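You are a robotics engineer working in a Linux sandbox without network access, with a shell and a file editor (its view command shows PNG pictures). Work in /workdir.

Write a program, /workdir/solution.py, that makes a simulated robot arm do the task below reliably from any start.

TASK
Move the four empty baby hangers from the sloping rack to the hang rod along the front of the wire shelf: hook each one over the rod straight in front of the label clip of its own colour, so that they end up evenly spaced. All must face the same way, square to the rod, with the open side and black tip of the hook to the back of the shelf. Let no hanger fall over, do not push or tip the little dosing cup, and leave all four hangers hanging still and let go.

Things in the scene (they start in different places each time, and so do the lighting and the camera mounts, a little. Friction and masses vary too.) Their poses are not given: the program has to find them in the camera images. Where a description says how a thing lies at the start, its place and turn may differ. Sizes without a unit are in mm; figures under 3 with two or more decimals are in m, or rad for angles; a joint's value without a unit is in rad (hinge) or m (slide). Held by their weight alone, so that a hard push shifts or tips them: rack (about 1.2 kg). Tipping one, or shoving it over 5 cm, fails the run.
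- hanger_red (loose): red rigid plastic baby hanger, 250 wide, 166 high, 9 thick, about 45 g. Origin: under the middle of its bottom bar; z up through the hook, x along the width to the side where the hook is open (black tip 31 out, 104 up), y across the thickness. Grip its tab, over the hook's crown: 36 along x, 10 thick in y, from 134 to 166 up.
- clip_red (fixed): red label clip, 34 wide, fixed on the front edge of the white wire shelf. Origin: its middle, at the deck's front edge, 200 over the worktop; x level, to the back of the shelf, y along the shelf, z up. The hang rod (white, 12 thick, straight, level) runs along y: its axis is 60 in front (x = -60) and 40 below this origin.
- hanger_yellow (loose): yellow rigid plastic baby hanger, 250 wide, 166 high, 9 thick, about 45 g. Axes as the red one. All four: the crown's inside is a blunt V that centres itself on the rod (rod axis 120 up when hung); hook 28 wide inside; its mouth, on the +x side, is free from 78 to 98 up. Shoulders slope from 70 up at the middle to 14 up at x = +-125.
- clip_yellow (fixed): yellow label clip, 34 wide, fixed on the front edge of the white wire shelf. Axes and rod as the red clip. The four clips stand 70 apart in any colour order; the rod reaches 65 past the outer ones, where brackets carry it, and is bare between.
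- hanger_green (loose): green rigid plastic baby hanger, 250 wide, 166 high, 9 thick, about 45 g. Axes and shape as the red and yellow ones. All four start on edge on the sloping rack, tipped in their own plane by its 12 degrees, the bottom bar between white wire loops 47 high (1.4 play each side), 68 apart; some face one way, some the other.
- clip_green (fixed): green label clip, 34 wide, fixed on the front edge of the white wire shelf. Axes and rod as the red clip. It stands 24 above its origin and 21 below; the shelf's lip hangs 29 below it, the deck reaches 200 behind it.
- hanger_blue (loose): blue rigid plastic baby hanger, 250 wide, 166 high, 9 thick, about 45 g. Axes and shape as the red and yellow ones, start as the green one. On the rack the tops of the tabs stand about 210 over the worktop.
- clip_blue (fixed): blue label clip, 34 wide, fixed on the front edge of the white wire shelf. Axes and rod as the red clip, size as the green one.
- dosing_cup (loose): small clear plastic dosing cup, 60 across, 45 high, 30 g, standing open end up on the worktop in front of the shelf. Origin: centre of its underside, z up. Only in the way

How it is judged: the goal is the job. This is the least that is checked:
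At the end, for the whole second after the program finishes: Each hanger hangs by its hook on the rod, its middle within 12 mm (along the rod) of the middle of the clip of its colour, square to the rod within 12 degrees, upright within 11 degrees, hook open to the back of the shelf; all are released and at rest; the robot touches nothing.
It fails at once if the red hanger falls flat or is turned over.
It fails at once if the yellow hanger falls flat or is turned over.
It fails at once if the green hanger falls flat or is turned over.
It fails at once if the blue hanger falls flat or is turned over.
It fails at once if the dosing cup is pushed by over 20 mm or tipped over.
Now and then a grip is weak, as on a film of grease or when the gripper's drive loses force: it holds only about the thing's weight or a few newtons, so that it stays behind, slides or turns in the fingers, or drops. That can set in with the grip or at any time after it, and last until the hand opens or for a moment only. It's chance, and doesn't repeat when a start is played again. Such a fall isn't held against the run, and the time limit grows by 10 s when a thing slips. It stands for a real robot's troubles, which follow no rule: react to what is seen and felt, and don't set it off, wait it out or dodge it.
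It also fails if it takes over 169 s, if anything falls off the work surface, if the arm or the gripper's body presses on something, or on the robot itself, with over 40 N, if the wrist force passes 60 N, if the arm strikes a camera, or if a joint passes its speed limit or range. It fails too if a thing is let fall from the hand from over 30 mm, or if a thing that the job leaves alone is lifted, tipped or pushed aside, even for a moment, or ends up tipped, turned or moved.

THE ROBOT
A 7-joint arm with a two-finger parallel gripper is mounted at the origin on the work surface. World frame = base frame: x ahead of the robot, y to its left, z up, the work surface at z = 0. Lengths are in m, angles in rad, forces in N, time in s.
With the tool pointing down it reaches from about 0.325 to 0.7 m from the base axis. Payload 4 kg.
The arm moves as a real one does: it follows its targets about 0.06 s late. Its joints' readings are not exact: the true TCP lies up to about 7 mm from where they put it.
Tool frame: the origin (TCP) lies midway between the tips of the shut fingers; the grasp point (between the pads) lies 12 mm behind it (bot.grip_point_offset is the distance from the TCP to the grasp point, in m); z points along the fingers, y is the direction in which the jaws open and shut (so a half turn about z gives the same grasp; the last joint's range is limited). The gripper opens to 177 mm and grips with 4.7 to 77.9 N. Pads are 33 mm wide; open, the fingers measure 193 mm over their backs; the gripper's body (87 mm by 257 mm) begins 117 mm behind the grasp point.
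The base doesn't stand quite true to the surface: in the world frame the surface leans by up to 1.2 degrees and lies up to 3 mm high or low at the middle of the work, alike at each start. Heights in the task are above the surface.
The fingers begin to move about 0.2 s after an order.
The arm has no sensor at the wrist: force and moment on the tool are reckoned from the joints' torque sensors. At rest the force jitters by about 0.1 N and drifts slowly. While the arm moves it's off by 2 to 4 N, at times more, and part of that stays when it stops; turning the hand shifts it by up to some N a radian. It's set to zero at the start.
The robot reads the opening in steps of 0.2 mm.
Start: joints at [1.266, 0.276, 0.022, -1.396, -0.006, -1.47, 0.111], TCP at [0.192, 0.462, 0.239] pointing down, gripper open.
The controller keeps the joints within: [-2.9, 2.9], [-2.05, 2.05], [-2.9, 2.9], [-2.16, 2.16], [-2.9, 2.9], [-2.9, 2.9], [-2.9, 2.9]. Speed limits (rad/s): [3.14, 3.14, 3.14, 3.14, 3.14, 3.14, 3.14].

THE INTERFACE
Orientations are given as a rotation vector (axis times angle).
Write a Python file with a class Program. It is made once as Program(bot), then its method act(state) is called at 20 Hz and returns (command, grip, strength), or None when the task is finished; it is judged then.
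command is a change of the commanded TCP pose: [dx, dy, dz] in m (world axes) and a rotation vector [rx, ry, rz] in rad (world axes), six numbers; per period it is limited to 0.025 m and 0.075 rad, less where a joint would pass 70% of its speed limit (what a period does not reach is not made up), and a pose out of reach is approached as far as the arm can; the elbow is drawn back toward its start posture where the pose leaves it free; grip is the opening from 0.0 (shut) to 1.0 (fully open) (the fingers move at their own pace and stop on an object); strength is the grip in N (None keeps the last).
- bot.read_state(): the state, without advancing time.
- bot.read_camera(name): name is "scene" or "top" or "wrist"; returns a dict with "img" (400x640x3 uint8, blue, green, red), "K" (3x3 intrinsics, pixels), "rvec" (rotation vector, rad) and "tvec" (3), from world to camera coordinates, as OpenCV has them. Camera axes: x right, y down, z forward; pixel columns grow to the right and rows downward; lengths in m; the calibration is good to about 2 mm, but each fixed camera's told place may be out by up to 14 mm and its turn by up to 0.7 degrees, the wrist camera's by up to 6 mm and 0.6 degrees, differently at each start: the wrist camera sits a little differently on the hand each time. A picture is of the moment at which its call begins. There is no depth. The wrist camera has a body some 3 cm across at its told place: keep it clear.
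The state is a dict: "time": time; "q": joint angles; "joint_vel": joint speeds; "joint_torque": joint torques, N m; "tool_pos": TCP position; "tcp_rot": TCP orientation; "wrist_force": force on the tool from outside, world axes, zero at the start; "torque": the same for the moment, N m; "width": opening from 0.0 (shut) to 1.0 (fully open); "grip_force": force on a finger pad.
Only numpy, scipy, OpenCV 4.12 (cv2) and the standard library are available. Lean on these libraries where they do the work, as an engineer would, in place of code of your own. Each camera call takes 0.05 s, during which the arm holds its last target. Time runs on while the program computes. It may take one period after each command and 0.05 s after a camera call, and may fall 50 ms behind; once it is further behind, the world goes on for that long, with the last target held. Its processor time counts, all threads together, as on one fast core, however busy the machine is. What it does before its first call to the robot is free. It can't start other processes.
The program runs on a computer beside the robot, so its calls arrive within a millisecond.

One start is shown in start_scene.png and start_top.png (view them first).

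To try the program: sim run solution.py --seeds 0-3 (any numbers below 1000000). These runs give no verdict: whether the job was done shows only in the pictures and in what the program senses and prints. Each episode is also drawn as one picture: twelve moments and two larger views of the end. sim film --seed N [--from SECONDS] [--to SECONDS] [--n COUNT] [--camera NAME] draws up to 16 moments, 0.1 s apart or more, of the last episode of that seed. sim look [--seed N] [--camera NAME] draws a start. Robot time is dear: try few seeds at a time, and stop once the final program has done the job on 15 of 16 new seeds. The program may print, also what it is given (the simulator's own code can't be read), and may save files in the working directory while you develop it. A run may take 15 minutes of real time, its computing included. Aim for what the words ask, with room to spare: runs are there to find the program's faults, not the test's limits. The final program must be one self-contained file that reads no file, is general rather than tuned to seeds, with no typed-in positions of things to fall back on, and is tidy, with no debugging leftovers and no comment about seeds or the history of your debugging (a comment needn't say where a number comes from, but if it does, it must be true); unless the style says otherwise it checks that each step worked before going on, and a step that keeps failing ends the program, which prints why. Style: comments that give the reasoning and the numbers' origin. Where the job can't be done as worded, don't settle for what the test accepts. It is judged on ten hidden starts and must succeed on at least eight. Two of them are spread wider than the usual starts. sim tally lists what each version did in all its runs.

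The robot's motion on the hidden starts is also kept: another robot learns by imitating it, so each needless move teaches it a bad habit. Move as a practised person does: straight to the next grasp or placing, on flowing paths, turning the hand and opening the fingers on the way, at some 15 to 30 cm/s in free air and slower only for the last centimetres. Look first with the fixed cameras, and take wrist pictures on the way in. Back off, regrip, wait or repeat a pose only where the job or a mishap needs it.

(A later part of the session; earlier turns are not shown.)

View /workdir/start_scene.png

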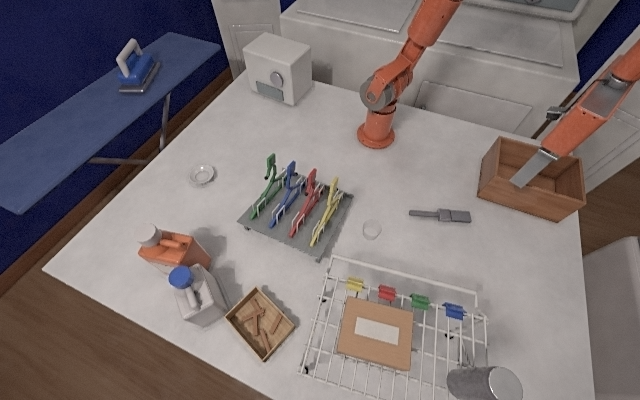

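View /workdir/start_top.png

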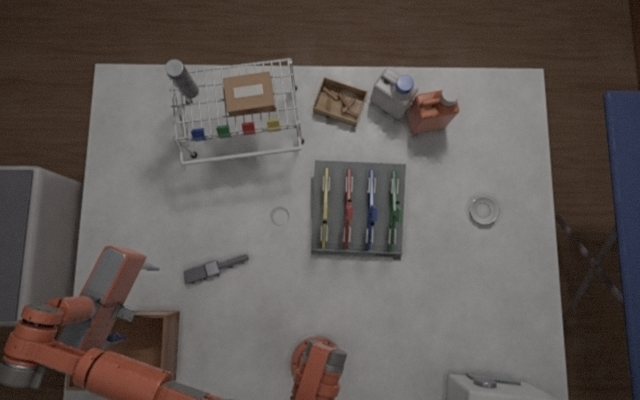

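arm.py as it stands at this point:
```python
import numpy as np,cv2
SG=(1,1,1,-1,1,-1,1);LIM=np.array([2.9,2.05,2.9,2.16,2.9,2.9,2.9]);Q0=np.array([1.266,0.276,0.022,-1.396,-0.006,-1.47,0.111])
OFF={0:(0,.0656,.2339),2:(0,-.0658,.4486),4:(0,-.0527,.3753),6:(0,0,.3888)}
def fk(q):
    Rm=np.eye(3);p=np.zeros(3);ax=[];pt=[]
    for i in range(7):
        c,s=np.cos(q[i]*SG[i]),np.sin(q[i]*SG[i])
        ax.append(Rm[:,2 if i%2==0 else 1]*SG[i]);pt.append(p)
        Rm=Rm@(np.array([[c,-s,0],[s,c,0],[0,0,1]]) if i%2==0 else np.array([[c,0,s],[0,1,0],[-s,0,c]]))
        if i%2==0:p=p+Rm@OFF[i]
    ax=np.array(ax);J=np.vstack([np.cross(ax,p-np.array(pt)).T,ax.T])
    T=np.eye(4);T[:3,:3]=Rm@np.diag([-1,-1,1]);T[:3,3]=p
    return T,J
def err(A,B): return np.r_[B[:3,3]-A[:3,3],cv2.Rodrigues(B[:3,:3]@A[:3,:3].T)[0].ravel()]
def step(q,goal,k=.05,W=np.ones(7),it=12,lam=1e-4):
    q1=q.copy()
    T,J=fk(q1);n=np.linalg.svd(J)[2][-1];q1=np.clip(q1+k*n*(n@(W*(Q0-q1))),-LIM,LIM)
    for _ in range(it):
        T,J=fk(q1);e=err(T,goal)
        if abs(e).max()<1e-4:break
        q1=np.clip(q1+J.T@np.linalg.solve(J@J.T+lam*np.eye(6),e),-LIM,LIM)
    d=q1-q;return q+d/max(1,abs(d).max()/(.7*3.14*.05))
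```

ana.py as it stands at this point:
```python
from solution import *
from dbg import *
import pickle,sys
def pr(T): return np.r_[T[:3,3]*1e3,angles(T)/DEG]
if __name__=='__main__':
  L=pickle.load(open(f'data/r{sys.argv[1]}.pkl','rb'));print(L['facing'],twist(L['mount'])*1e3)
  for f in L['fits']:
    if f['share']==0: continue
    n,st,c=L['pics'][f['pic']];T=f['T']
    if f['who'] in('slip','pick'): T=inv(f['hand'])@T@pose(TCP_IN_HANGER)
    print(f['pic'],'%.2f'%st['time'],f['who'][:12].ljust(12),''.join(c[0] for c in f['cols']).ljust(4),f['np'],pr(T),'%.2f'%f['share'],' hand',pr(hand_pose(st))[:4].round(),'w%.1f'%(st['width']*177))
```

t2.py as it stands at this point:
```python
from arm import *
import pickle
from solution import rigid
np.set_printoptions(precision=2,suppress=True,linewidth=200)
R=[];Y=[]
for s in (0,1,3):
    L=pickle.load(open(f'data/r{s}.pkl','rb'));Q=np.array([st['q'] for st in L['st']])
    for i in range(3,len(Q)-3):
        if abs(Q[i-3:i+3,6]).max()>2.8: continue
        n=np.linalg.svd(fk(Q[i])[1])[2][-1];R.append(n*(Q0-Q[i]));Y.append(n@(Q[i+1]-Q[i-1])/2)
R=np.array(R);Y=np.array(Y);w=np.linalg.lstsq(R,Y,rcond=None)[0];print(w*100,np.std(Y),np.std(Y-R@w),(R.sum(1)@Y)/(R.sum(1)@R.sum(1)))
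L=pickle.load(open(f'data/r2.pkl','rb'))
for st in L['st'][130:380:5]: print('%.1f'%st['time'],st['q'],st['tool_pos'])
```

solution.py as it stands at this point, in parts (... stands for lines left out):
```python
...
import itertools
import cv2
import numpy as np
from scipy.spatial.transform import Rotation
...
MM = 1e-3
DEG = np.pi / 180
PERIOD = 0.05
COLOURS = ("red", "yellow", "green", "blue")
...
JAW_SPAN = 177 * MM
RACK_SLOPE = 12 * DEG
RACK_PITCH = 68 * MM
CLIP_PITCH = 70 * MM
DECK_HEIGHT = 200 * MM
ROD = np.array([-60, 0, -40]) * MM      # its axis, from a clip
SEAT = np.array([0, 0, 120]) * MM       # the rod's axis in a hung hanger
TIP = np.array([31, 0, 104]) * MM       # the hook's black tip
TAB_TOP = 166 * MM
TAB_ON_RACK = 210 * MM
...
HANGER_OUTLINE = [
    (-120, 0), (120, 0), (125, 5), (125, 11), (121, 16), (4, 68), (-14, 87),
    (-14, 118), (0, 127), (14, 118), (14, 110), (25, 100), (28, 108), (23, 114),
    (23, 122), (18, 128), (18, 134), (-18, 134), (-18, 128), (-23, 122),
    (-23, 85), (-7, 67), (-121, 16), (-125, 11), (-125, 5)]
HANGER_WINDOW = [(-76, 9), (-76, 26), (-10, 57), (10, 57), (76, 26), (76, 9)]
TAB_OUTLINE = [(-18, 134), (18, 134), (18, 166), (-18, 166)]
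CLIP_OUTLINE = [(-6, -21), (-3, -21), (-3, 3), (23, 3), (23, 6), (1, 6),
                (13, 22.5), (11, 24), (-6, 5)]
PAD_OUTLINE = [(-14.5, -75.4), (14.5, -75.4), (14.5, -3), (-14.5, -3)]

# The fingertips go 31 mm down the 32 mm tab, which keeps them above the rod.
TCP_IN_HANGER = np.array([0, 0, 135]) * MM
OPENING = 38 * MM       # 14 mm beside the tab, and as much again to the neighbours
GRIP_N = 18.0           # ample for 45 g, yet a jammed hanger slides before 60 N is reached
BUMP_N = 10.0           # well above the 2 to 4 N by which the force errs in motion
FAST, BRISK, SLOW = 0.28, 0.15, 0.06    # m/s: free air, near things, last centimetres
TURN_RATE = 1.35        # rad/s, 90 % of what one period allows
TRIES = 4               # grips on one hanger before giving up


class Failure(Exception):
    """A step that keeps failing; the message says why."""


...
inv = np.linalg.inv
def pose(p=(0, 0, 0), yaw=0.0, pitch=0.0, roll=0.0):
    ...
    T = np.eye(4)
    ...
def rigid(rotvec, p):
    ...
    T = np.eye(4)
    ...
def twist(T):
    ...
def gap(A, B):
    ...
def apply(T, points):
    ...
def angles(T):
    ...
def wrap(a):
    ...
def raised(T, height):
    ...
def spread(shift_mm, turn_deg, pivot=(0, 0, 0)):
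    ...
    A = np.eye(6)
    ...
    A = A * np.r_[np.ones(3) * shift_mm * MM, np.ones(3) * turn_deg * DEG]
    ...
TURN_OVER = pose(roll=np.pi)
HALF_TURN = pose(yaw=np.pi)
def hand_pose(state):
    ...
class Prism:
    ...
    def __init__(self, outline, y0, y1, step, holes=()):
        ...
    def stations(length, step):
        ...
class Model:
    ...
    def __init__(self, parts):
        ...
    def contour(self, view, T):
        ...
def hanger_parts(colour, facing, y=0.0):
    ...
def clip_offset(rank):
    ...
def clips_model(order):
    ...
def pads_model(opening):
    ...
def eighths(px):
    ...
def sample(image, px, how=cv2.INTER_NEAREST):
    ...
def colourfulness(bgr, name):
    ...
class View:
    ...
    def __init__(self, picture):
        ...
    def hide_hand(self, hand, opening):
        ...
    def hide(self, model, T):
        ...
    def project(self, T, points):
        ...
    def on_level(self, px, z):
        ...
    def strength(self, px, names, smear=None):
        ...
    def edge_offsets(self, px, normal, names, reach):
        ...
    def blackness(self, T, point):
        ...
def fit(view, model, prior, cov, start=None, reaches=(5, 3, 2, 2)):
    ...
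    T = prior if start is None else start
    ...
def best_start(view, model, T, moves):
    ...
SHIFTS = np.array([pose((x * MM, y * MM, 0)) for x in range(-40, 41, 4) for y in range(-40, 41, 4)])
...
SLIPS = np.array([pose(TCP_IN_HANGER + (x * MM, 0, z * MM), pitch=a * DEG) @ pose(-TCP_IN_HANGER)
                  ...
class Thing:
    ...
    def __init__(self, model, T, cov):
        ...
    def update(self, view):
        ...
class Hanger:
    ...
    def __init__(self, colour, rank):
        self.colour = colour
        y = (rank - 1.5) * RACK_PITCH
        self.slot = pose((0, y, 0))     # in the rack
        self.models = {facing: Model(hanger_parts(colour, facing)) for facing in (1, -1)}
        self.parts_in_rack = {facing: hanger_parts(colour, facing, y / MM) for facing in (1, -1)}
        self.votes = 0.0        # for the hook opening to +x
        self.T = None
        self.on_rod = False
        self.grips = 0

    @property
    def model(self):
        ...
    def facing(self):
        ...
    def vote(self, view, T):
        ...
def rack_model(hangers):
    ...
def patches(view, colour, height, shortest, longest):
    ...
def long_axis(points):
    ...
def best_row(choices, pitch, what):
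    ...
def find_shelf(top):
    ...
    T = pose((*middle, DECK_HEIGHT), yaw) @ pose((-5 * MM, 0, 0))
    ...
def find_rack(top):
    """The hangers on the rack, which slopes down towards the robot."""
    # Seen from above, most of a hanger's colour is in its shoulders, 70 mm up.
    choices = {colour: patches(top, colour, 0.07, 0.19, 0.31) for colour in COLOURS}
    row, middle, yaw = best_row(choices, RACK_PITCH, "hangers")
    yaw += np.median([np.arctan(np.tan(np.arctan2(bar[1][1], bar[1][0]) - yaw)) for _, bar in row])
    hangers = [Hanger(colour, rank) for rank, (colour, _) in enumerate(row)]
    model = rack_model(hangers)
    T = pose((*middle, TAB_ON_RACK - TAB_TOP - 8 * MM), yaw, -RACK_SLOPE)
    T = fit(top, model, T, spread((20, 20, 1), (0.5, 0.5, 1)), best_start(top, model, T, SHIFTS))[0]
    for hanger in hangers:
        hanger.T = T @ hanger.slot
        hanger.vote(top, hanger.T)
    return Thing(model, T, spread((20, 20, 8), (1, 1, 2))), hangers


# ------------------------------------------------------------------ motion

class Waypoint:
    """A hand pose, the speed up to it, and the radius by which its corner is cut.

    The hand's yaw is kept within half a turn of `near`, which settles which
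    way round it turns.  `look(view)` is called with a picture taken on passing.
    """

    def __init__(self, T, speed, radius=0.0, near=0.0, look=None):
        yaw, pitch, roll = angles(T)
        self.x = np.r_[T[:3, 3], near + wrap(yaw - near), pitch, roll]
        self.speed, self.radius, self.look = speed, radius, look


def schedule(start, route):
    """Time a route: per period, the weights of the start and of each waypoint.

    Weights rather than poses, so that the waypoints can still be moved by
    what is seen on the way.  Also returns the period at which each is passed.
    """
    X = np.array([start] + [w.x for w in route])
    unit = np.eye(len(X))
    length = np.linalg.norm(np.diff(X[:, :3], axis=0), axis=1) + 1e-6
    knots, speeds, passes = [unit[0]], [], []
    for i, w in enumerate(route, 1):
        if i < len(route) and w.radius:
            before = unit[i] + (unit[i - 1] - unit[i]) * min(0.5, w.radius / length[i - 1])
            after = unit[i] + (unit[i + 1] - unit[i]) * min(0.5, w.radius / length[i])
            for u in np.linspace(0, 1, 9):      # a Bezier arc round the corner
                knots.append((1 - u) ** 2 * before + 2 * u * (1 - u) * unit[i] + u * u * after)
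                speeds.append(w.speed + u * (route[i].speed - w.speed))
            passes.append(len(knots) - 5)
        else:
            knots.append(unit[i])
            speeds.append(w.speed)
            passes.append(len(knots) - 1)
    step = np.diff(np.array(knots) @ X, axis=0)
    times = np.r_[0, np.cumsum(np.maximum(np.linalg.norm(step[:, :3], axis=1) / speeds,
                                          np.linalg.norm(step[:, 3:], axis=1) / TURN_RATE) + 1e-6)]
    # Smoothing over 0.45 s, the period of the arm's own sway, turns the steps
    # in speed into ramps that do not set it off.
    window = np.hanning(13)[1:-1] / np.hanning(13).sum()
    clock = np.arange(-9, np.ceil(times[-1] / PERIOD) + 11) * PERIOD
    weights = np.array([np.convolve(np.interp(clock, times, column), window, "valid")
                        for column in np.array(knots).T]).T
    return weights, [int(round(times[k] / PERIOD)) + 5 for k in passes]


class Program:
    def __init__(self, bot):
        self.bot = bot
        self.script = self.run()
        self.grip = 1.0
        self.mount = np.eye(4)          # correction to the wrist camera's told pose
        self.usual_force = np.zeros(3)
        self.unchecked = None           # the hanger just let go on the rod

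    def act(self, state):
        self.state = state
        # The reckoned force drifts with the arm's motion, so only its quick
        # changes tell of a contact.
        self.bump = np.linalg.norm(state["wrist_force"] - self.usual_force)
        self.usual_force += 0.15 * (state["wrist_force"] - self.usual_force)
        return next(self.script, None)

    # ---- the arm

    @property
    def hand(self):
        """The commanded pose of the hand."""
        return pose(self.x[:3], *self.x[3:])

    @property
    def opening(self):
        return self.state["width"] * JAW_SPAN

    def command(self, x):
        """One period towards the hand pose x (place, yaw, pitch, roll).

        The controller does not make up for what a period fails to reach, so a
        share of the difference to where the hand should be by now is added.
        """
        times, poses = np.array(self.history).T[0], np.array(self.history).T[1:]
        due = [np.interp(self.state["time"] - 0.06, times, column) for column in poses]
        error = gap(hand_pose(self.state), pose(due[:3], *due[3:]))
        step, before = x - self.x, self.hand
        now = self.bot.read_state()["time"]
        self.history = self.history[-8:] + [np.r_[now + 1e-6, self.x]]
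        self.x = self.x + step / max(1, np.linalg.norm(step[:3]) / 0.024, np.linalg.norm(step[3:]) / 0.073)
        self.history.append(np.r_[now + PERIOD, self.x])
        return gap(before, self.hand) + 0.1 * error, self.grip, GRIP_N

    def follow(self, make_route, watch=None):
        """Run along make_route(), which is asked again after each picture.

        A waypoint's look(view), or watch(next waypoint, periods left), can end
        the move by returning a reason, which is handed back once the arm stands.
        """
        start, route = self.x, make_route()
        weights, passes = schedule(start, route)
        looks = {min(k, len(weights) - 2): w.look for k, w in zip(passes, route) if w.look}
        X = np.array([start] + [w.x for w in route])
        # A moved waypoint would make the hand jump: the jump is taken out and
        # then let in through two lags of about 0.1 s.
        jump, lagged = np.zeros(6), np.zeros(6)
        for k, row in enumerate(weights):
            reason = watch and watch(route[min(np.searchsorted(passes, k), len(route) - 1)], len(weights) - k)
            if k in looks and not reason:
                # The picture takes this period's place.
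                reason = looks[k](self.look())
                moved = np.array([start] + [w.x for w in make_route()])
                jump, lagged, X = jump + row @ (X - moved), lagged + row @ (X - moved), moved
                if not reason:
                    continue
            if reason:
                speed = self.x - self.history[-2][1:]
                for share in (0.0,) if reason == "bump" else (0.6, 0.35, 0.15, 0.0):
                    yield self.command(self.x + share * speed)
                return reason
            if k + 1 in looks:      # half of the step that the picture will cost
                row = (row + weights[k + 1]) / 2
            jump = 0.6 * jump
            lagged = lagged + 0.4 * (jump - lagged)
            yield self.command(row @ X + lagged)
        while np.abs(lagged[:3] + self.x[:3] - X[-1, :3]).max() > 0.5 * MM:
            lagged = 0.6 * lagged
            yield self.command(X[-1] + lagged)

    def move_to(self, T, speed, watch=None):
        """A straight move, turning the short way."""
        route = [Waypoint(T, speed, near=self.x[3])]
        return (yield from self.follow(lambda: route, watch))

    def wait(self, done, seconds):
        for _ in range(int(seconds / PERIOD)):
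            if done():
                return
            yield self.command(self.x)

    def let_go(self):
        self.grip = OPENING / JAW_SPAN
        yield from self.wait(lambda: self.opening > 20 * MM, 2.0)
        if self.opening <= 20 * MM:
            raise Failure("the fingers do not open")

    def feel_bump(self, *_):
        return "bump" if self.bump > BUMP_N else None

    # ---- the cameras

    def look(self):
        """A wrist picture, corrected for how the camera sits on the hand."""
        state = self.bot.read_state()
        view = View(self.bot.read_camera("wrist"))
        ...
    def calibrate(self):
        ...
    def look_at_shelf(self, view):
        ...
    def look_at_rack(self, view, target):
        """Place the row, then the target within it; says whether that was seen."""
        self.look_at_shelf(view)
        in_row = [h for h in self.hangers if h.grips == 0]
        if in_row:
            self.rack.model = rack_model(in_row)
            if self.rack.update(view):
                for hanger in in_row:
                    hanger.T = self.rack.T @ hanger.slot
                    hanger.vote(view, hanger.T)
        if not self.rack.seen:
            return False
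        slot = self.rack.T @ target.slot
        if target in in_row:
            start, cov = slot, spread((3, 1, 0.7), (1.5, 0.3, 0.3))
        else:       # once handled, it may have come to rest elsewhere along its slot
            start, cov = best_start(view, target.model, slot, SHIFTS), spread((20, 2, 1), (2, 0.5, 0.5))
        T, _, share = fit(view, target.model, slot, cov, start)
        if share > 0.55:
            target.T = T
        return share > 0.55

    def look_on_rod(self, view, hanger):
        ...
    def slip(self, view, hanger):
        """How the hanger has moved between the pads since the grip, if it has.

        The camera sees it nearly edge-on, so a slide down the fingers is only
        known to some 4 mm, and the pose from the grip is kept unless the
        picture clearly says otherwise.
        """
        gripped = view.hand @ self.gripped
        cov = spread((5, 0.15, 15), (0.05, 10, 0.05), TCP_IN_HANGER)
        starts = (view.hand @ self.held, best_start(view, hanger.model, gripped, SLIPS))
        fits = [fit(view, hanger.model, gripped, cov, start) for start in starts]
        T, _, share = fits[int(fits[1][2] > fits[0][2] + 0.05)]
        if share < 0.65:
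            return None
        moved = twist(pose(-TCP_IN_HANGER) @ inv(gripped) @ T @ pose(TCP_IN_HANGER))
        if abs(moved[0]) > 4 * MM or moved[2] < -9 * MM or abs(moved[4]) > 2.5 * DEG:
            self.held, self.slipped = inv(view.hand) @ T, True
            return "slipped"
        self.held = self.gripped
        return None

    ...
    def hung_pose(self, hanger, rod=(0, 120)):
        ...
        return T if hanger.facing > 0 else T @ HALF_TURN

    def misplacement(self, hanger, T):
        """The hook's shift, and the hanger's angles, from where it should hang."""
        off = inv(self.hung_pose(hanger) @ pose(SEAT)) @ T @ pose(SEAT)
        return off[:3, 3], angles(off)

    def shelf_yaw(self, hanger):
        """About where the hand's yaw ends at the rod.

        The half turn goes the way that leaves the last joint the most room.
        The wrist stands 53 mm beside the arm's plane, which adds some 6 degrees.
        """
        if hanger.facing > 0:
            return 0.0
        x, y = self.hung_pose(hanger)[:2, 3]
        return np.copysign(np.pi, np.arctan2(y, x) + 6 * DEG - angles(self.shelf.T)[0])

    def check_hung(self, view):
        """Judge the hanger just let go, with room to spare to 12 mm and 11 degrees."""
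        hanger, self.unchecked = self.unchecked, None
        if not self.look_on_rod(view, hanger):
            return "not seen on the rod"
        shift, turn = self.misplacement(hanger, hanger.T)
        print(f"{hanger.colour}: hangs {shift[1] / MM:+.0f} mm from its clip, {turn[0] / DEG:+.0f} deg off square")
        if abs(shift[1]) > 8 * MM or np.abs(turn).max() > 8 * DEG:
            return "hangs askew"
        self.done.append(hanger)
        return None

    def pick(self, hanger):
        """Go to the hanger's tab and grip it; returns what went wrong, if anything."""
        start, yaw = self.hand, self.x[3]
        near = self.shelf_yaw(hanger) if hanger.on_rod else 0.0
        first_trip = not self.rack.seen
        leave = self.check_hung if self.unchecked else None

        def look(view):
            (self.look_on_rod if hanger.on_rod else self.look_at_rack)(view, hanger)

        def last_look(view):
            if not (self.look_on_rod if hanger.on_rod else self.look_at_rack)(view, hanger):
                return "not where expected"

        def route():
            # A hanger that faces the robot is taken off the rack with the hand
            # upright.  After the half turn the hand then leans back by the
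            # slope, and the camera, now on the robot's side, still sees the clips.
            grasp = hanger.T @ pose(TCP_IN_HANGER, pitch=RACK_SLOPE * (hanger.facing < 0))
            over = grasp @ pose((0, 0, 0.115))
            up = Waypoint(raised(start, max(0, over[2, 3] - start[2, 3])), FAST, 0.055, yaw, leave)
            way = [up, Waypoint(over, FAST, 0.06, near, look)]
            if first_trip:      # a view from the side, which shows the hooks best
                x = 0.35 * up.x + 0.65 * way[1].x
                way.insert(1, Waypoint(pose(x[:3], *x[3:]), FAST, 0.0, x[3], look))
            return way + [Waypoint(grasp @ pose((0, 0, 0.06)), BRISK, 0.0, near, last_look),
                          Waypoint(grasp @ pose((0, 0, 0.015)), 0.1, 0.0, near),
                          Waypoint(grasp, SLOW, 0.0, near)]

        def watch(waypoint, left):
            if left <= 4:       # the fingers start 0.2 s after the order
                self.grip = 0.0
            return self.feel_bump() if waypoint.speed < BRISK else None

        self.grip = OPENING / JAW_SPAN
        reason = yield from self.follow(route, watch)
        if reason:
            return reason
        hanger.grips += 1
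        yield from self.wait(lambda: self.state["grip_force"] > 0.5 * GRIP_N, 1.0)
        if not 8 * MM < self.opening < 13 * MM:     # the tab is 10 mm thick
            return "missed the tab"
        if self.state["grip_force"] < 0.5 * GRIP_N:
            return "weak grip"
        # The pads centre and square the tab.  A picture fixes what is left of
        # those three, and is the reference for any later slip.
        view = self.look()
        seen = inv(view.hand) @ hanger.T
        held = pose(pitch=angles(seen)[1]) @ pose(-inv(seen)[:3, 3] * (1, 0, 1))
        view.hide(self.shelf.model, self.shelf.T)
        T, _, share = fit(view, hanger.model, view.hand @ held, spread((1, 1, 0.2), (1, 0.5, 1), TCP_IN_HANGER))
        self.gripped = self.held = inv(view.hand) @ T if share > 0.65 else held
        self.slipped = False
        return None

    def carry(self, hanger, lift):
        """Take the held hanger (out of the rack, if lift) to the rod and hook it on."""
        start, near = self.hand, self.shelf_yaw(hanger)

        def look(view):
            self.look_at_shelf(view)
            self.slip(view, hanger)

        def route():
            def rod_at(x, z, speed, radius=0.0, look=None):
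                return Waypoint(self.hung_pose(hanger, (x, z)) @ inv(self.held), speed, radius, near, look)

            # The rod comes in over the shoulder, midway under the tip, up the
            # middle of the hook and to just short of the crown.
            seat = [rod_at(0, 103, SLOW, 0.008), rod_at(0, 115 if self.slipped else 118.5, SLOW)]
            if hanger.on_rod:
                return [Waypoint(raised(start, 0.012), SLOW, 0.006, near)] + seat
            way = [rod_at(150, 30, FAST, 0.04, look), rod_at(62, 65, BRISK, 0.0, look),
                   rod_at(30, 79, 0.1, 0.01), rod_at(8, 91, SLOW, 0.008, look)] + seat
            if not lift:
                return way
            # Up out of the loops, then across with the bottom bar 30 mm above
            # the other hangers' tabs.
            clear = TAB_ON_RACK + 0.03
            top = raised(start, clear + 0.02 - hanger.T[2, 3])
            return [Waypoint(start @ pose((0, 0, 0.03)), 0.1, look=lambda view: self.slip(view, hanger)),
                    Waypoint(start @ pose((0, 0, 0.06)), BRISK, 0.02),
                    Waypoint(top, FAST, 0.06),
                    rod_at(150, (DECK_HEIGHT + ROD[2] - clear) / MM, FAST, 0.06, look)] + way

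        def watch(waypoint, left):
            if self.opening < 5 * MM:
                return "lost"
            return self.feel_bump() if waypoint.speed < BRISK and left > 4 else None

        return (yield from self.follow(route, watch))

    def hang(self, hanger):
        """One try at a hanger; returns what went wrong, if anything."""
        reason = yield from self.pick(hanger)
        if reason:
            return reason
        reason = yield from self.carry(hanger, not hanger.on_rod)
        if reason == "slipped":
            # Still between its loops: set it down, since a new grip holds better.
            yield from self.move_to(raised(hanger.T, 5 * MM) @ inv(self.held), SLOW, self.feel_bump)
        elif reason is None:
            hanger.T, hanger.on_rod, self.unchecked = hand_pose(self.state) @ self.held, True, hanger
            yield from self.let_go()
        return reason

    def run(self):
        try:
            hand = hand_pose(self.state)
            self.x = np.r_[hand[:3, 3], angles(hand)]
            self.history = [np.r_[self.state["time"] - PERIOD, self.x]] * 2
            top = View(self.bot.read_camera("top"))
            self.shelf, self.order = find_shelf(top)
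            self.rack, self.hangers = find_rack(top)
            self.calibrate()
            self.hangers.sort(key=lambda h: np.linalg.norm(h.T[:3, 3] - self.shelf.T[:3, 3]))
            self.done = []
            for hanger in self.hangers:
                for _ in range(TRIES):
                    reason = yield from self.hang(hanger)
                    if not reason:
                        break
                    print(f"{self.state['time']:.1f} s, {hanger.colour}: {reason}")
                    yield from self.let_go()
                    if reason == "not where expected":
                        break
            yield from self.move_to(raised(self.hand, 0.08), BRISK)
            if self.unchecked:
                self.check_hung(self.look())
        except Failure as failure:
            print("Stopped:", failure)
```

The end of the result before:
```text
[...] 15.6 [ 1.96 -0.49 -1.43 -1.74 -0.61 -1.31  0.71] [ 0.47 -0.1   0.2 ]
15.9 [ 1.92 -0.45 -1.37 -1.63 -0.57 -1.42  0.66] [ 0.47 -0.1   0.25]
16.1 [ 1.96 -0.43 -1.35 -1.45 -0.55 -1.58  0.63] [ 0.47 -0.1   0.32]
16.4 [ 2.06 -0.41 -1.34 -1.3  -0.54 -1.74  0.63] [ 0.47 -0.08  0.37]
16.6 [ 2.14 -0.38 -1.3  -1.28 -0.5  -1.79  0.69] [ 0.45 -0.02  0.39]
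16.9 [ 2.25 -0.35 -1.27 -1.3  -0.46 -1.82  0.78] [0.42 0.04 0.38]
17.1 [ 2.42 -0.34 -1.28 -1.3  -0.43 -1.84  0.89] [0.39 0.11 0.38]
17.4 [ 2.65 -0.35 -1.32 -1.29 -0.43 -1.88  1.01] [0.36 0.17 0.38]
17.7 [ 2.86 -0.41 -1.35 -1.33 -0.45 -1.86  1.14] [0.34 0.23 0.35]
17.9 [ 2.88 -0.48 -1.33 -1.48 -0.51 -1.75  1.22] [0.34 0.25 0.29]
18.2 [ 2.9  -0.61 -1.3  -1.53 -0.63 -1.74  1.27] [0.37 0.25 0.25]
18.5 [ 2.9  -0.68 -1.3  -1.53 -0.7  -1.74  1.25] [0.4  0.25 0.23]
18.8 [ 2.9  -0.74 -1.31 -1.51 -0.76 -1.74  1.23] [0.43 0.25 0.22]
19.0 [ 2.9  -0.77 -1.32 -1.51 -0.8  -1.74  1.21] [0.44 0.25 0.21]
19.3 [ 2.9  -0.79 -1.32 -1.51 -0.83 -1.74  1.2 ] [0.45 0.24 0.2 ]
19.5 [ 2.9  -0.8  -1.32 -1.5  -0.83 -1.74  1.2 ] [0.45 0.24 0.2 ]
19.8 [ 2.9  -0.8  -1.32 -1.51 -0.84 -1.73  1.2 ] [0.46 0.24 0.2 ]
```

```bash
cd /workdir; python3 - <<'E'
s=open('solution.py').read()
def rep(a,b):
    global s
    assert a in s,a
    s=s.replace(a,b)
rep('''class Waypoint:''','''def turning_room(hand):
    """The yaw at which the last joint is centred, and how far from it the hand can turn.

    The joint allows 166 degrees.  Beyond that the controller swings the elbow
    aside, which is tame while the upper arm leans forward, but flips the
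    shoulder when it is upright or leans back.  The link sizes were fitted to
    the arm's own joint and TCP readings.
    """
    upper, fore, shoulder, tool, aside = 0.4486, 0.3753, 0.2339, 0.3888, 0.053
    x, y, z = apply(hand, np.array([0, 0, tool]))
    out, up = np.hypot(x, y), z - shoulder
    span = np.hypot(out, up)
    lean = np.arctan2(out, up) - np.arccos(min(1, (upper ** 2 + span ** 2 - fore ** 2) / (2 * upper * span)))
    return np.arctan2(y, x) + np.arctan2(aside, out), 162 * DEG + max(0, lean - 0.12)


class Waypoint:''')
rep('''    The hand's yaw is kept within half a turn of `near`, which settles which
    way round it turns.  `look(view)` is called with a picture taken on passing.
''','''    The hand's yaw is taken within half a turn of `near`, which settles which
    way round it turns, and is held back to what the arm has room for there.
    `look(view)` is called with a picture taken on passing.
''')
rep('''        self.x = np.r_[T[:3, 3], near + wrap(yaw - near), pitch, roll]
''','''        middle, room = turning_room(T)
        self.x = np.r_[T[:3, 3], np.clip(near + wrap(yaw - near), middle - room, middle + room), pitch, roll]
''')
a=s.index('    def shelf_yaw');b=s.index('    def check_hung')
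s=s[:a]+'''    def plan_half_turn(self, hanger):
        """For a hanger that faces the robot: which way round, and how to hold it.

        Held so that the hand leans back at the rod, the camera, then on the
        robot's side, still sees the clips.  Where that leaves too little room
        to turn, the hand is set upright or leaning forward, which stretches the arm.
        """
        yaw = angles(self.shelf.T)[0]
        rod = self.shelf.T @ pose(ROD + (0, clip_offset(self.order.index(hanger.colour)), 0))
        for hanger.lean in (RACK_SLOPE, 0.0, -RACK_SLOPE):
            middle, room = turning_room(rod @ pose(TCP_IN_HANGER - SEAT, pitch=-hanger.lean))
            hanger.turn = np.copysign(np.pi, middle - yaw)
            if abs(yaw + hanger.turn - middle) < room - 3 * DEG:
                break

'''+s[b:]
rep("        self.grips = 0\n","        self.grips = 0\n        self.turn, self.lean = np.pi, 0.0       # used if it faces the robot\n")
rep("near = self.shelf_yaw(hanger) if hanger.on_rod else 0.0","near = hanger.turn * (hanger.on_rod and hanger.facing < 0)")
rep("start, near = self.hand, self.shelf_yaw(hanger)","start, near = self.hand, hanger.turn * (hanger.facing < 0)")
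a=s.index("            # A hanger that faces the robot is taken off");b=s.index("            over = grasp @")
s=s[:a]+"            grasp = hanger.T @ pose(TCP_IN_HANGER, pitch=hanger.lean * (hanger.facing < 0))\n"+s[b:]
rep("        reason = yield from self.pick(hanger)\n","        self.plan_half_turn(hanger)\n        reason = yield from self.pick(hanger)\n")
rep('''        self.bump = np.linalg.norm(state["wrist_force"] - self.usual_force)
''','''        self.jolts = self.jolts[1:] + [np.linalg.norm(state["wrist_force"] - self.usual_force)]
''')
rep("        self.usual_force = np.zeros(3)\n","        self.usual_force, self.jolts = np.zeros(3), [0.0, 0.0]\n")
rep('''        return "bump" if self.bump > BUMP_N else None''','''        """Two periods in a row, since the halt for a picture jolts for one."""
        return "bump" if min(self.jolts) > BUMP_N else None''')
rep("0.15 * (state","0.1 * (state")
open('solution.py','w').write(s)
E
cat > t2.py <<'E'
from arm import *
import pickle
np.set_printoptions(precision=2,suppress=True,linewidth=200)
R=[];Y=[]
for s in (0,1,2,3):
    L=pickle.load(open(f'data/r{s}.pkl','rb'));Q=np.array([st['q'] for st in L['st']])
    for i in range(3,len(Q)-3):
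        if abs(Q[i-4:i+4][:,[0,6]]).max(initial=0)>2.8: continue
        n=np.linalg.svd(fk(Q[i])[1])[2][-1];R.append(n*(Q0-Q[i]));Y.append(n@(Q[i+1]-Q[i-1])/2)
R=np.array(R);Y=np.array(Y);w=np.linalg.lstsq(R,Y,rcond=None)[0];print(w*100,np.std(Y),np.std(Y-R@w))
for W in ([0,1,1,1,1,1,0],[0,0,1,0,0,0,0],[0,1,1,1,0,0,0],[0,1,1,1,1,1,1]):
    r=R@W;k=r@Y/(r@r);print(W,k,np.std(Y-k*r))
E
python3 t2.py; for s in 0 3; do python3 ana.py $s | grep -E "update +[a-z]{4} 4" | awk '$(NF-0)' | grep -E "0\.[6-9][0-9]  hand|1.00  hand"; done
```

```text
[0.01 2.79 2.62 3.65 2.25 3.06 0.05] 0.006802766861321786 0.0031893576718376873
[0, 1, 1, 1, 1, 1, 0] 0.02617894771837259 0.0032603412462264957
[0, 0, 1, 0, 0, 0, 0] 0.007644504340475821 0.006150562806337644
[0, 1, 1, 1, 0, 0, 0] 0.018032375666265192 0.004861680159510598
[0, 1, 1, 1, 1, 1, 1] 0.01300908318987797 0.0054800102100697416
3 3.05 update       ybgr 4 [672.9 159.5 197.2   6.7  -0.1   0.1] 1.00  hand [ 419. -176.  274.  -18.] w38.0
7 7.45 update       ybgr 4 [666.1 157.7 199.3   7.4  -0.9   0.2] 0.97  hand [452. 211. 358.   5.] w9.9
8 7.80 update       ybgr 4 [665.8 157.1 199.7   7.2  -0.8   0.3] 0.99  hand [453. 238. 283.   7.] w9.9
9 8.35 update       ybgr 4 [665.1 156.3 198.9   7.2  -1.2   0.4] 0.84  hand [519. 247. 232.   7.] w9.9
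10 9.15 update       ybgr 4 [664.8 155.9 198.5   7.2  -1.3   0.4] 0.75  hand [581. 252. 202.   7.] w9.9
11 10.80 update       ybgr 4 [664.9 156.4 198.4   7.2  -1.3   0.4] 0.82  hand [588. 243. 249.   7.] w38.0
16 17.10 update       ybgr 4 [666.6 157.3 199.5   7.3  -1.4   0.5] 0.99  hand [447. 132. 356.   5.] w9.9
17 17.45 update       ybgr 4 [666.1 156.9 200.3   7.3  -1.4   0.5] 0.98  hand [458. 168. 282.   7.] w9.9
18 18.05 update       ybgr 4 [665.5 156.2 199.6   7.2  -1.7   0.6] 0.94  hand [531. 178. 229.   7.] w9.9
19 18.80 update       ybgr 4 [665.2 155.9 199.3   7.3  -1.7   0.6] 0.79  hand [589. 183. 201.   7.] w9.9
20 20.45 update       ybgr 4 [665.6 156.2 199.    7.3  -1.8   0.7] 0.86  hand [598. 174. 249.   7.] w38.0
25 27.80 update       ybgr 4 [670.7 156.4 200.6   7.3  -1.9   0.7] 0.87  hand [462.   0. 353. 174.] w9.9
28 29.50 update       ybgr 4 [669.  157.3 201.2   7.5  -1.9   0.7] 0.71  hand [ 613.   49.  201. -173.] w9.9
29 31.15 update       ybgr 4 [667.8 155.9 201.9   7.4  -2.1   0.8] 0.98  hand [ 619.   36.  250. -177.] w38.0
34 39.10 update       ybgr 4 [669.2 156.4 202.1   7.4  -2.1   0.7] 0.81  hand [456.  66. 355. 176.] w9.9
7 7.13 update       ybrg 4 [679.8 106.2 201.1  10.8  -0.1   0.2] 0.83  hand [468.  57. 363.   9.] w9.9
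8 7.48 update       ybrg 4 [679.1 105.9 202.   10.8  -0.2   0.1] 0.77  hand [475.  99. 287.  11.] w9.9
9 8.03 update       ybrg 4 [678.  105.1 199.8  10.6  -0.6   0.5] 0.79  hand [540. 116. 236.  11.] w9.9
10 8.83 update       ybrg 4 [677.4 104.5 199.5  10.7  -0.8   0.6] 0.86  hand [602. 127. 203.  11.] w9.9
11 10.48 update       ybrg 4 [677.7 104.9 199.1  10.6  -0.9   0.6] 0.88  hand [608. 117. 250.  10.] w38.0
16 16.48 update       ybrg 4 [679.4 107.  199.6  10.6  -0.9   0.7] 0.78  hand [452. 140. 358.  10.] w9.9
17 16.83 update       ybrg 4 [679.  106.2 199.7  10.6  -0.8   0.7] 0.73  hand [460. 173. 282.  11.] w9.9
18 17.38 update       ybrg 4 [677.8 105.2 198.8  10.7  -1.    0.6] 0.79  hand [528. 186. 232.  11.] w9.9
19 18.13 update       ybrg 4 [677.3 104.8 198.5  10.6  -1.2   0.6] 0.80  hand [586. 197. 203.  11.] w9.9
20 19.83 update       ybrg 4 [677.4 105.3 198.8  10.6  -1.2   0.5] 0.84  hand [598. 187. 250.  10.] w38.0
25 26.93 update       ybrg 4 [681.5 104.7 199.8  10.5  -1.3   0.6] 0.73  hand [478.   7. 357. 175.] w9.9
28 28.63 update       ybrg 4 [680.8 106.7 200.1  10.5  -1.3   0.6] 0.83  hand [ 617.   66.  202. -170.] w9.9
29 30.28 update       ybrg 4 [681.2 105.6 199.9  10.8  -1.5   0.5] 0.91  hand [ 625.   49.  254. -175.] w38.0
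```

```bash
cd /workdir; python3 - <<'E'
s=open('solution.py').read()
def rep(a,b):
    global s
    assert a in s,a
    s=s.replace(a,b)
rep("PAD_OUTLINE = [(-14.5, -75.4), (14.5, -75.4), (14.5, -3), (-14.5, -3)]","PAD_OUTLINE = [(-13, -75.4), (16, -75.4), (16, -3), (-13, -3)]")
rep("        self.on_rod = False\n",'        self.place = "rack"     # then "rod", "done" once checked, or "fallen"\n')
rep("        self.grips = 0\n","        self.handled = False\n        self.setbacks = 0\n")
rep("h.grips == 0","not h.handled")
rep("hanger.grips += 1","hanger.handled = True")
rep("TRIES = 4               # grips on one hanger before giving up","TRIES = 4               # of any one step before giving up")
rep('''        error = gap(hand_pose(self.state), pose(due[:3], *due[3:]))
''','''        self.lag = gap(hand_pose(self.state), pose(due[:3], *due[3:]))
''')
rep("+ 0.1 * error,","+ 0.1 * self.lag,")
rep("        self.unchecked = None           # the","        self.lag = np.zeros(6)\n        self.unchecked = None           # the")
a=s.index('    def feel_bump');b=s.index('    # ---- the cameras')
s=s[:a]+'''    def trouble(self, *_):
        """Close to things: has the hand met something, or strayed from its path?"""
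        # Two periods in a row, since the halt for a picture jolts for one.
        if min(self.jolts) > BUMP_N:
            return "bump"
        if np.linalg.norm(self.lag[:3]) > 12 * MM:
            return "the arm cannot follow"
        return None

'''+s[b:]
a=s.index('    def check_hung')
s=s[:a]+'''    def check_hung(self, view):
        """Judge the hanger just let go, with room to spare to 12 mm and 11 degrees."""
        hanger, self.unchecked = self.unchecked, None
        if not self.look_on_rod(view, hanger):
            return f"{hanger.colour} not seen on the rod"
        shift, turn = self.misplacement(hanger, hanger.T)
        print(f"{hanger.colour} hangs {abs(shift[1]) / MM:.0f} mm from its clip's middle, "
              f"{abs(turn[0]) / DEG:.0f} deg off square")
        if abs(shift[1]) > 8 * MM or np.abs(turn).max() > 8 * DEG:
            return f"{hanger.colour} hangs askew"
        hanger.place = "done"
        return None

    def pick(self, hanger):
        """Go to the hanger's tab and grip it; returns what went wrong, if anything."""
        start, yaw = self.hand, self.x[3]
        on_rod = hanger.place == "rod"
        near = hanger.turn * (on_rod and hanger.facing < 0)
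        see = self.look_on_rod if on_rod else self.look_at_rack
        first_trip = not self.rack.seen
        leave = self.check_hung if self.unchecked else None

        def look(view):
            see(view, hanger)

        def last_look(view):
            if not see(view, hanger):
                return "not where expected"
            if on_rod:
                self.unchecked = hanger
                return None if self.check_hung(view) else "hangs well after all"
            return None

        def route():
            grasp = hanger.T @ pose(TCP_IN_HANGER, pitch=hanger.lean * (hanger.facing < 0))
            over = grasp @ pose((0, 0, 0.115))
            up = Waypoint(raised(start, max(0, over[2, 3] - start[2, 3])), FAST, 0.055, yaw, leave)
            way = [up, Waypoint(over, FAST, 0.06, near, look)]
            if first_trip:      # a view from the side, which shows the hooks best
                x = 0.35 * up.x + 0.65 * way[1].x
                way.insert(1, Waypoint(pose(x[:3], *x[3:]), FAST, 0.0, x[3], look))
            return way + [Waypoint(grasp @ pose((0, 0, 0.06)), BRISK, 0.0, near, last_look),
                          Waypoint(grasp @ pose((0, 0, 0.015)), 0.1, 0.0, near),
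                          Waypoint(grasp, SLOW, 0.0, near)]

        def watch(waypoint, left):
            if left <= 5:       # the fingers start 0.2 s after the order
                self.grip = 0.0
            return self.trouble() if waypoint.speed < BRISK else None

        self.grip = OPENING / JAW_SPAN
        reason = yield from self.follow(route, watch)
        if reason:
            return reason
        hanger.handled = True
        yield from self.wait(lambda: self.state["grip_force"] > 0.5 * GRIP_N, 1.0)
        if not 8 * MM < self.opening < 13 * MM:     # the tab is 10 mm thick
            return "missed the tab"
        if self.state["grip_force"] < 0.5 * GRIP_N:
            return "weak grip"
        # The pads centre and square the tab.  A picture fixes what is left of
        # those three, and is the reference for any later slip.
        view = self.look()
        seen = inv(view.hand) @ hanger.T
        held = pose(pitch=angles(seen)[1]) @ pose(-inv(seen)[:3, 3] * (1, 0, 1))
        view.hide(self.shelf.model, self.shelf.T)
        T, _, share = fit(view, hanger.model, view.hand @ held, spread((1, 1, 0.2), (1, 0.5, 1), TCP_IN_HANGER))
        self.gripped = self.held = inv(view.hand) @ T if share > 0.65 else held
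        return None

    def carry(self, hanger, again):
        """Take the held hanger to the rod and hook it on; returns what went wrong."""
        start, near = self.hand, hanger.turn * (hanger.facing < 0)

        def look(view):
            self.look_at_shelf(view)
            self.slip(view, hanger)

        def rod_at(x, z, speed, radius=0.0, look=None):
            return Waypoint(self.hung_pose(hanger, (x, z)) @ inv(self.held), speed, radius, near, look)

        def route():
            # The rod comes in over the shoulder, midway under the tip, up the
            # middle of the hook and to just short of the crown; 4 mm shorter
            # after a slip, which is known less well.
            seat = [rod_at(0, 103, SLOW, 0.008), rod_at(0, 118.5 if self.held is self.gripped else 114.5, SLOW)]
            if hanger.place == "rod":       # only to be set straight
                return [Waypoint(raised(start, 0.012), SLOW, 0.006, near)] + seat
            enter = [rod_at(62, 65, BRISK, 0.0, look), rod_at(30, 79, 0.1, 0.01),
                     rod_at(8, 91, SLOW, 0.008, look)] + seat
            if again:
                return enter
            # Up out of the loops, across with the bottom bar 30 mm above the
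            # other hangers' tabs, and down with its end 17 mm in front of the rod.
            clear = TAB_ON_RACK + 0.03
            top = Waypoint(raised(start, clear + 0.02 - hanger.T[2, 3]), FAST, 0.06)
            front = rod_at(148, (DECK_HEIGHT + ROD[2] - clear) / MM, FAST, 0.06)
            # In a half turn the camera sweeps over the clips before the turn ends.
            x = top.x + (0.75 if hanger.facing < 0 else 0.6) * (front.x - top.x)
            return [Waypoint(start @ pose((0, 0, 0.03)), 0.1, look=lambda view: self.slip(view, hanger)),
                    Waypoint(start @ pose((0, 0, 0.06)), BRISK, 0.02), top,
                    Waypoint(pose(x[:3], *x[3:]), FAST, 0.0, x[3], look), front,
                    rod_at(148, 30, FAST, 0.04, look)] + enter

        def watch(waypoint, _):
            if self.opening < 5 * MM:
                return "dropped"
            return self.trouble() if waypoint.speed < BRISK else None

        reason = yield from self.follow(route, watch)
        off = self.misplacement(hanger, hand_pose(self.state) @ self.held)[0]
        if reason == "bump" and np.linalg.norm(off) < 14 * MM:
            return None     # the crown has met the rod a little early
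        return reason

    def hang(self, hanger):
        """One try at a hanger; returns what went wrong, if anything."""
        self.plan_half_turn(hanger)
        reason = yield from self.pick(hanger)
        if reason:
            if reason == "not where expected" and hanger.setbacks:
                hanger.place = "fallen"
            return reason
        for again in range(TRIES):
            reason = yield from self.carry(hanger, again)
            now = hand_pose(self.state) @ self.held
            at_rack = hanger.place == "rack" and np.linalg.norm((inv(hanger.T) @ now)[:2, 3]) < 0.03
            at_rod = np.linalg.norm(self.misplacement(hanger, now)[0][:2]) < 0.03
            if reason is None:
                hanger.T, hanger.place, self.unchecked = now, "rod", hanger
                yield from self.let_go()
                return None
            if reason == "dropped":
                if at_rod:
                    hanger.T, hanger.place = self.hung_pose(hanger), "rod"
                elif not at_rack:
                    hanger.place = "fallen"
                return reason
            if at_rack:
                # Still between its loops: set it down, since a new grip holds better.
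                yield from self.move_to(raised(hanger.T, 5 * MM) @ inv(self.held), SLOW, self.trouble)
                return reason
            print(f"{hanger.colour} at the rod: {reason}; backing out")
            if hanger.place == "rack":
                yield from self.move_to(self.hung_pose(hanger, (90, 55)) @ inv(self.held), 0.1)
        raise Failure(f"{hanger.colour} does not go on the rod: {reason}")

    def run(self):
        hand = hand_pose(self.state)
        self.x = np.r_[hand[:3, 3], angles(hand)]
        self.history = [np.r_[self.state["time"] - PERIOD, self.x]] * 2
        try:
            top = View(self.bot.read_camera("top"))
            self.shelf, self.order = find_shelf(top)
            self.rack, self.hangers = find_rack(top)
            self.calibrate()
            self.hangers.sort(key=lambda h: np.linalg.norm(h.T[:3, 3] - self.shelf.T[:3, 3]))
            while True:
                left = [h for h in self.hangers if h.place in ("rack", "rod") and h is not self.unchecked]
                if left:
                    hanger = left[0]
                    reason = yield from self.hang(hanger)
                elif self.unchecked:
                    hanger = self.unchecked
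                    yield from self.move_to(raised(self.hand, 0.08), BRISK)
                    reason = self.check_hung(self.look())
                else:
                    break
                if reason:
                    print(f"{self.state['time']:.1f} s, going for {hanger.colour}: {reason}")
                    yield from self.let_go()
                    hanger.setbacks += 1
                    if hanger.setbacks > TRIES:
                        raise Failure(f"{hanger.colour} keeps failing: {reason}")
            fallen = [h.colour for h in self.hangers if h.place == "fallen"]
            print(f"Not hung, fallen: {', '.join(fallen)}" if fallen else "All four hang on the rod.")
        except Failure as failure:
            print("Stopped:", failure)
'''
rep("            self.held, self.slipped = inv(view.hand) @ T, True\n","            self.held = inv(view.hand) @ T\n")
open('solution.py','w').write(s)
E
cat > fake.py <<'E'
import solution as S,arm,sys,io,contextlib
from solution import *
from multiprocessing import Pool
np.set_printoptions(precision=2,suppress=True,linewidth=200)
class Bot:
    def __init__(s): s.q=arm.Q0.copy();s.qs=[s.q,s.q];s.t=0;s.w=1;s.g=1
    def read_state(s):
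        T=arm.fk(s.qs[-2])[0];return dict(time=s.t,q=s.q,tool_pos=T[:3,3],tcp_rot=twist(T)[3:],width=max(s.g,10/177),grip_force=18*(s.g==0),wrist_force=np.zeros(3))
    def step(s,c):
        T=arm.fk(s.q)[0];c=c.copy();c[:3]/=max(1,np.linalg.norm(c[:3])/.025);c[3:]/=max(1,np.linalg.norm(c[3:])/.075)
        G=rigid(c[3:],(0,0,0))@T;G[:3,3]=T[:3,3]+c[:3]
        s.q=arm.step(s.q,G,.027,np.array([0,1,1,1,1,1,0]));s.qs.append(s.q);s.t+=.05
    def read_camera(s,n): s.qs.append(s.q);s.t+=.05
class V:
    def __init__(s,*a):pass
    def hide(s,*a):pass
class P(Program):
    def look(s): s.bot.read_camera(0);v=V();v.hand=hand_pose(s.state);return v
    def calibrate(s):pass
    def look_at_shelf(s,v):pass
    def look_at_rack(s,v,h): s.rack.seen=True;return True
    def look_on_rod(s,v,h): s.res.append(np.r_[s.misplacement(h,h.T)[0]*1e3,s.misplacement(h,h.T)[1]/DEG,h.lean/DEG*(h.facing<0)]);return True
    def slip(s,v,h):pass
S.View=V;S.fit=lambda v,m,T,c,*a:(T,c,0)
def one(seed):
    r=np.random.default_rng(seed)
    sh=pose((r.uniform(.47,.71),r.uniform(.06,.36),.2),r.uniform(-5,22)*DEG);rk=pose((r.uniform(.37,.6),r.uniform(-.38,-.08),.035),r.uniform(-28,6)*DEG,-RACK_SLOPE)
    H=[Hanger(c,i) for i,c in enumerate(COLOURS)]
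    for h,f in zip(H,r.permutation([1,1,-1,-1])):h.T=rk@h.slot;h.votes=f
    S.find_shelf=lambda t:(Thing(None,sh,0),list(r.permutation(COLOURS)));S.find_rack=lambda t:(Thing(None,rk,0),H)
    b=Bot();p=P(b);p.res=[];out=io.StringIO();lag=0;low=0
    with contextlib.redirect_stdout(out):
        while b.t<169:
            c=p.act(b.read_state())
            if c is None:break
            b.g=c[1];b.step(c[0]);l=np.linalg.norm(p.lag[:3]);lag=max(lag,l)
            if p.x[2]<.24:low=max(low,l)
    Q=np.array(b.qs);res=np.array(p.res).reshape(-1,7);msg=[l for l in out.getvalue().splitlines() if 'hangs' not in l and 'All four' not in l]
    return seed,sh[:2,3],round(angles(sh)[0]/DEG),round(b.t),'q1',Q[:,0].min().round(2),Q[:,0].max().round(2),'q2min',Q[:,1].min().round(2),'lag',round(lag*1e3),round(low*1e3),'err',abs(res[:,:3]).max(initial=0).round(1),abs(res[:,3]).max(initial=0).round(1),res[:,6],msg[:2]
if __name__=='__main__':
    with Pool(4) as pool:
        for r in pool.map(one,range(int(sys.argv[1]))):
            if len(sys.argv)>2 or r[-1] or r[6]>1.7 or r[10]>10 or r[11]>6 or r[13]>2.5 or r[14]>2 or r[5]<-1.3: print(*r)
E
export OMP_NUM_THREADS=1; time python3 fake.py 8 all; python3 fake.py 160
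```

```text
0 [0.62 0.14] -4 37 q1 -0.33 1.27 q2min -0.22 lag 3 2 err 1.9 0.0 [12.  0. 12.  0.] []
1 [0.59 0.35] -1 43 q1 -0.56 1.27 q2min -0.03 lag 3 2 err 1.9 0.0 [ 0. 12. 12.  0.] []
2 [0.53 0.15] 17 36 q1 -0.47 1.27 q2min -0.31 lag 3 2 err 2.0 0.8 [ -0.  -0. -12.  12.] []
3 [0.49 0.13] 17 41 q1 -0.78 1.27 q2min -0.36 lag 3 2 err 1.9 1.1 [-12.  12.  -0.  -0.] []
4 [0.7  0.21] 21 40 q1 -0.44 1.27 q2min -0.07 lag 3 2 err 1.9 0.5 [12. 12.  0.  0.] []
5 [0.66 0.3 ] 9 44 q1 -0.8 1.27 q2min -0.22 lag 3 2 err 1.9 0.0 [ 0. 12. 12.  0.] []
6 [0.6  0.16] 5 36 q1 -0.24 1.27 q2min -0.13 lag 4 2 err 1.9 0.0 [12.  0.  0. 12.] []
7 [0.62 0.33] 16 42 q1 -0.7 1.27 q2min -0.28 lag 3 2 err 1.9 0.0 [ 0. 12.  0. 12.] []
35 [0.55 0.2 ] 20 42 q1 -0.72 1.27 q2min -0.24 lag 29 2 err 1.9 1.4 [-12.   0.   0.  12.] []
36 [0.51 0.18] 19 37 q1 -0.39 1.27 q2min -0.21 lag 3 3 err 2.0 2.1 [ -0. -12. -12.   0.] []
41 [0.7  0.29] -2 40 q1 -0.41 1.27 q2min 0.1 lag 49 17 err 2.0 0.0 [12.  0.  0. 12.] []
42 [0.66 0.19] 18 40 q1 -0.9 1.27 q2min -0.13 lag 3 2 err 1.9 2.5 [ 0.  0. 12.  0.] []
44 [0.5  0.14] 6 41 q1 -0.77 1.27 q2min -0.15 lag 3 2 err 1.9 2.2 [  0. -12. -12.   0.] []
50 [0.66 0.31] 10 43 q1 -0.64 1.27 q2min 0.08 lag 15 2 err 1.9 0.0 [12.  0. 12.  0.] []
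56 [0.64 0.07] 21 35 q1 -0.46 1.27 q2min 0.09 lag 3 2 err 1.9 2.2 [12.  0.  0.  0.] []
65 [0.48 0.22] 5 10 q1 0.53 1.27 q2min -0.4 lag 27 27 err 0.0 0.0 [] ['3.1 s, going for blue: the arm cannot follow', '4.8 s, going for blue: the arm cannot follow']
66 [0.69 0.27] -3 40 q1 -0.56 1.27 q2min -0.1 lag 37 6 err 1.9 0.0 [ 0. 12. 12.  0.] []
72 [0.67 0.06] 1 37 q1 -0.33 1.27 q2min -0.21 lag 3 2 err 2.0 2.4 [ 0. 12.  0.  0.] []
75 [0.52 0.11] 13 35 q1 -0.33 1.27 q2min -0.14 lag 4 2 err 1.9 3.1 [ -0.  -0. -12.   0.] []
82 [0.71 0.32] 1 40 q1 -0.58 1.27 q2min -0.01 lag 53 2 err 1.9 0.0 [ 0.  0. 12. 12.] []
97 [0.63 0.19] 9 40 q1 -0.67 1.27 q2min -0.04 lag 34 2 err 1.9 0.0 [ 0. 12. 12.  0.] []
98 [0.7  0.32] -3 47 q1 -0.62 1.27 q2min -0.21 lag 28 14 err 2.6 0.0 [ 0. 12.  0. 12.] ['yellow at the rod: the arm cannot follow; backing out']
115 [0.64 0.24] 10 44 q1 -0.71 1.27 q2min -0.05 lag 12 2 err 1.9 0.0 [12.  0. 12.  0.] []
117 [0.68 0.11] 11 38 q1 -0.46 1.27 q2min -0.13 lag 3 2 err 1.9 2.4 [ 0.  0. 12.  0.] []
118 [0.69 0.34] 2 45 q1 -0.33 1.27 q2min -0.15 lag 26 14 err 3.0 0.4 [ 0. 12.  0. 12.] ['yellow at the rod: the arm cannot follow; backing out']
122 [0.67 0.11] 5 36 q1 -0.36 1.27 q2min -0.18 lag 3 2 err 2.0 2.4 [ 0.  0.  0. 12.] []
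126 [0.47 0.34] -3 45 q1 -0.75 1.27 q2min -0.3 lag 38 2 err 1.9 0.0 [12.  0.  0. 12.] []
127 [0.48 0.12] 3 40 q1 -0.59 1.27 q2min -0.38 lag 8 2 err 1.9 3.3 [-12.  -0.   0.  12.] []
131 [0.63 0.24] 9 15 q1 0.84 2.9 q2min -0.84 lag 32 32 err 0.0 0.0 [] ['blue at the rod: the arm cannot follow; backing out', 'blue at the rod: the arm cannot follow; backing out']
136 [0.5  0.08] -2 36 q1 -0.34 1.27 q2min -0.32 lag 3 2 err 2.0 3.7 [-12.  -0.   0.  12.] []
141 [0.65 0.36] -5 41 q1 -0.83 1.27 q2min -0.25 lag 52 20 err 2.0 0.0 [ 0. 12.  0. 12.] []
156 [0.5  0.06] -2 37 q1 -0.77 1.27 q2min -0.35 lag 3 2 err 1.9 3.7 [  0.  -0. -12.  12.] []

real	0m2.636s
user	0m6.948s
sys	0m0.214s
```

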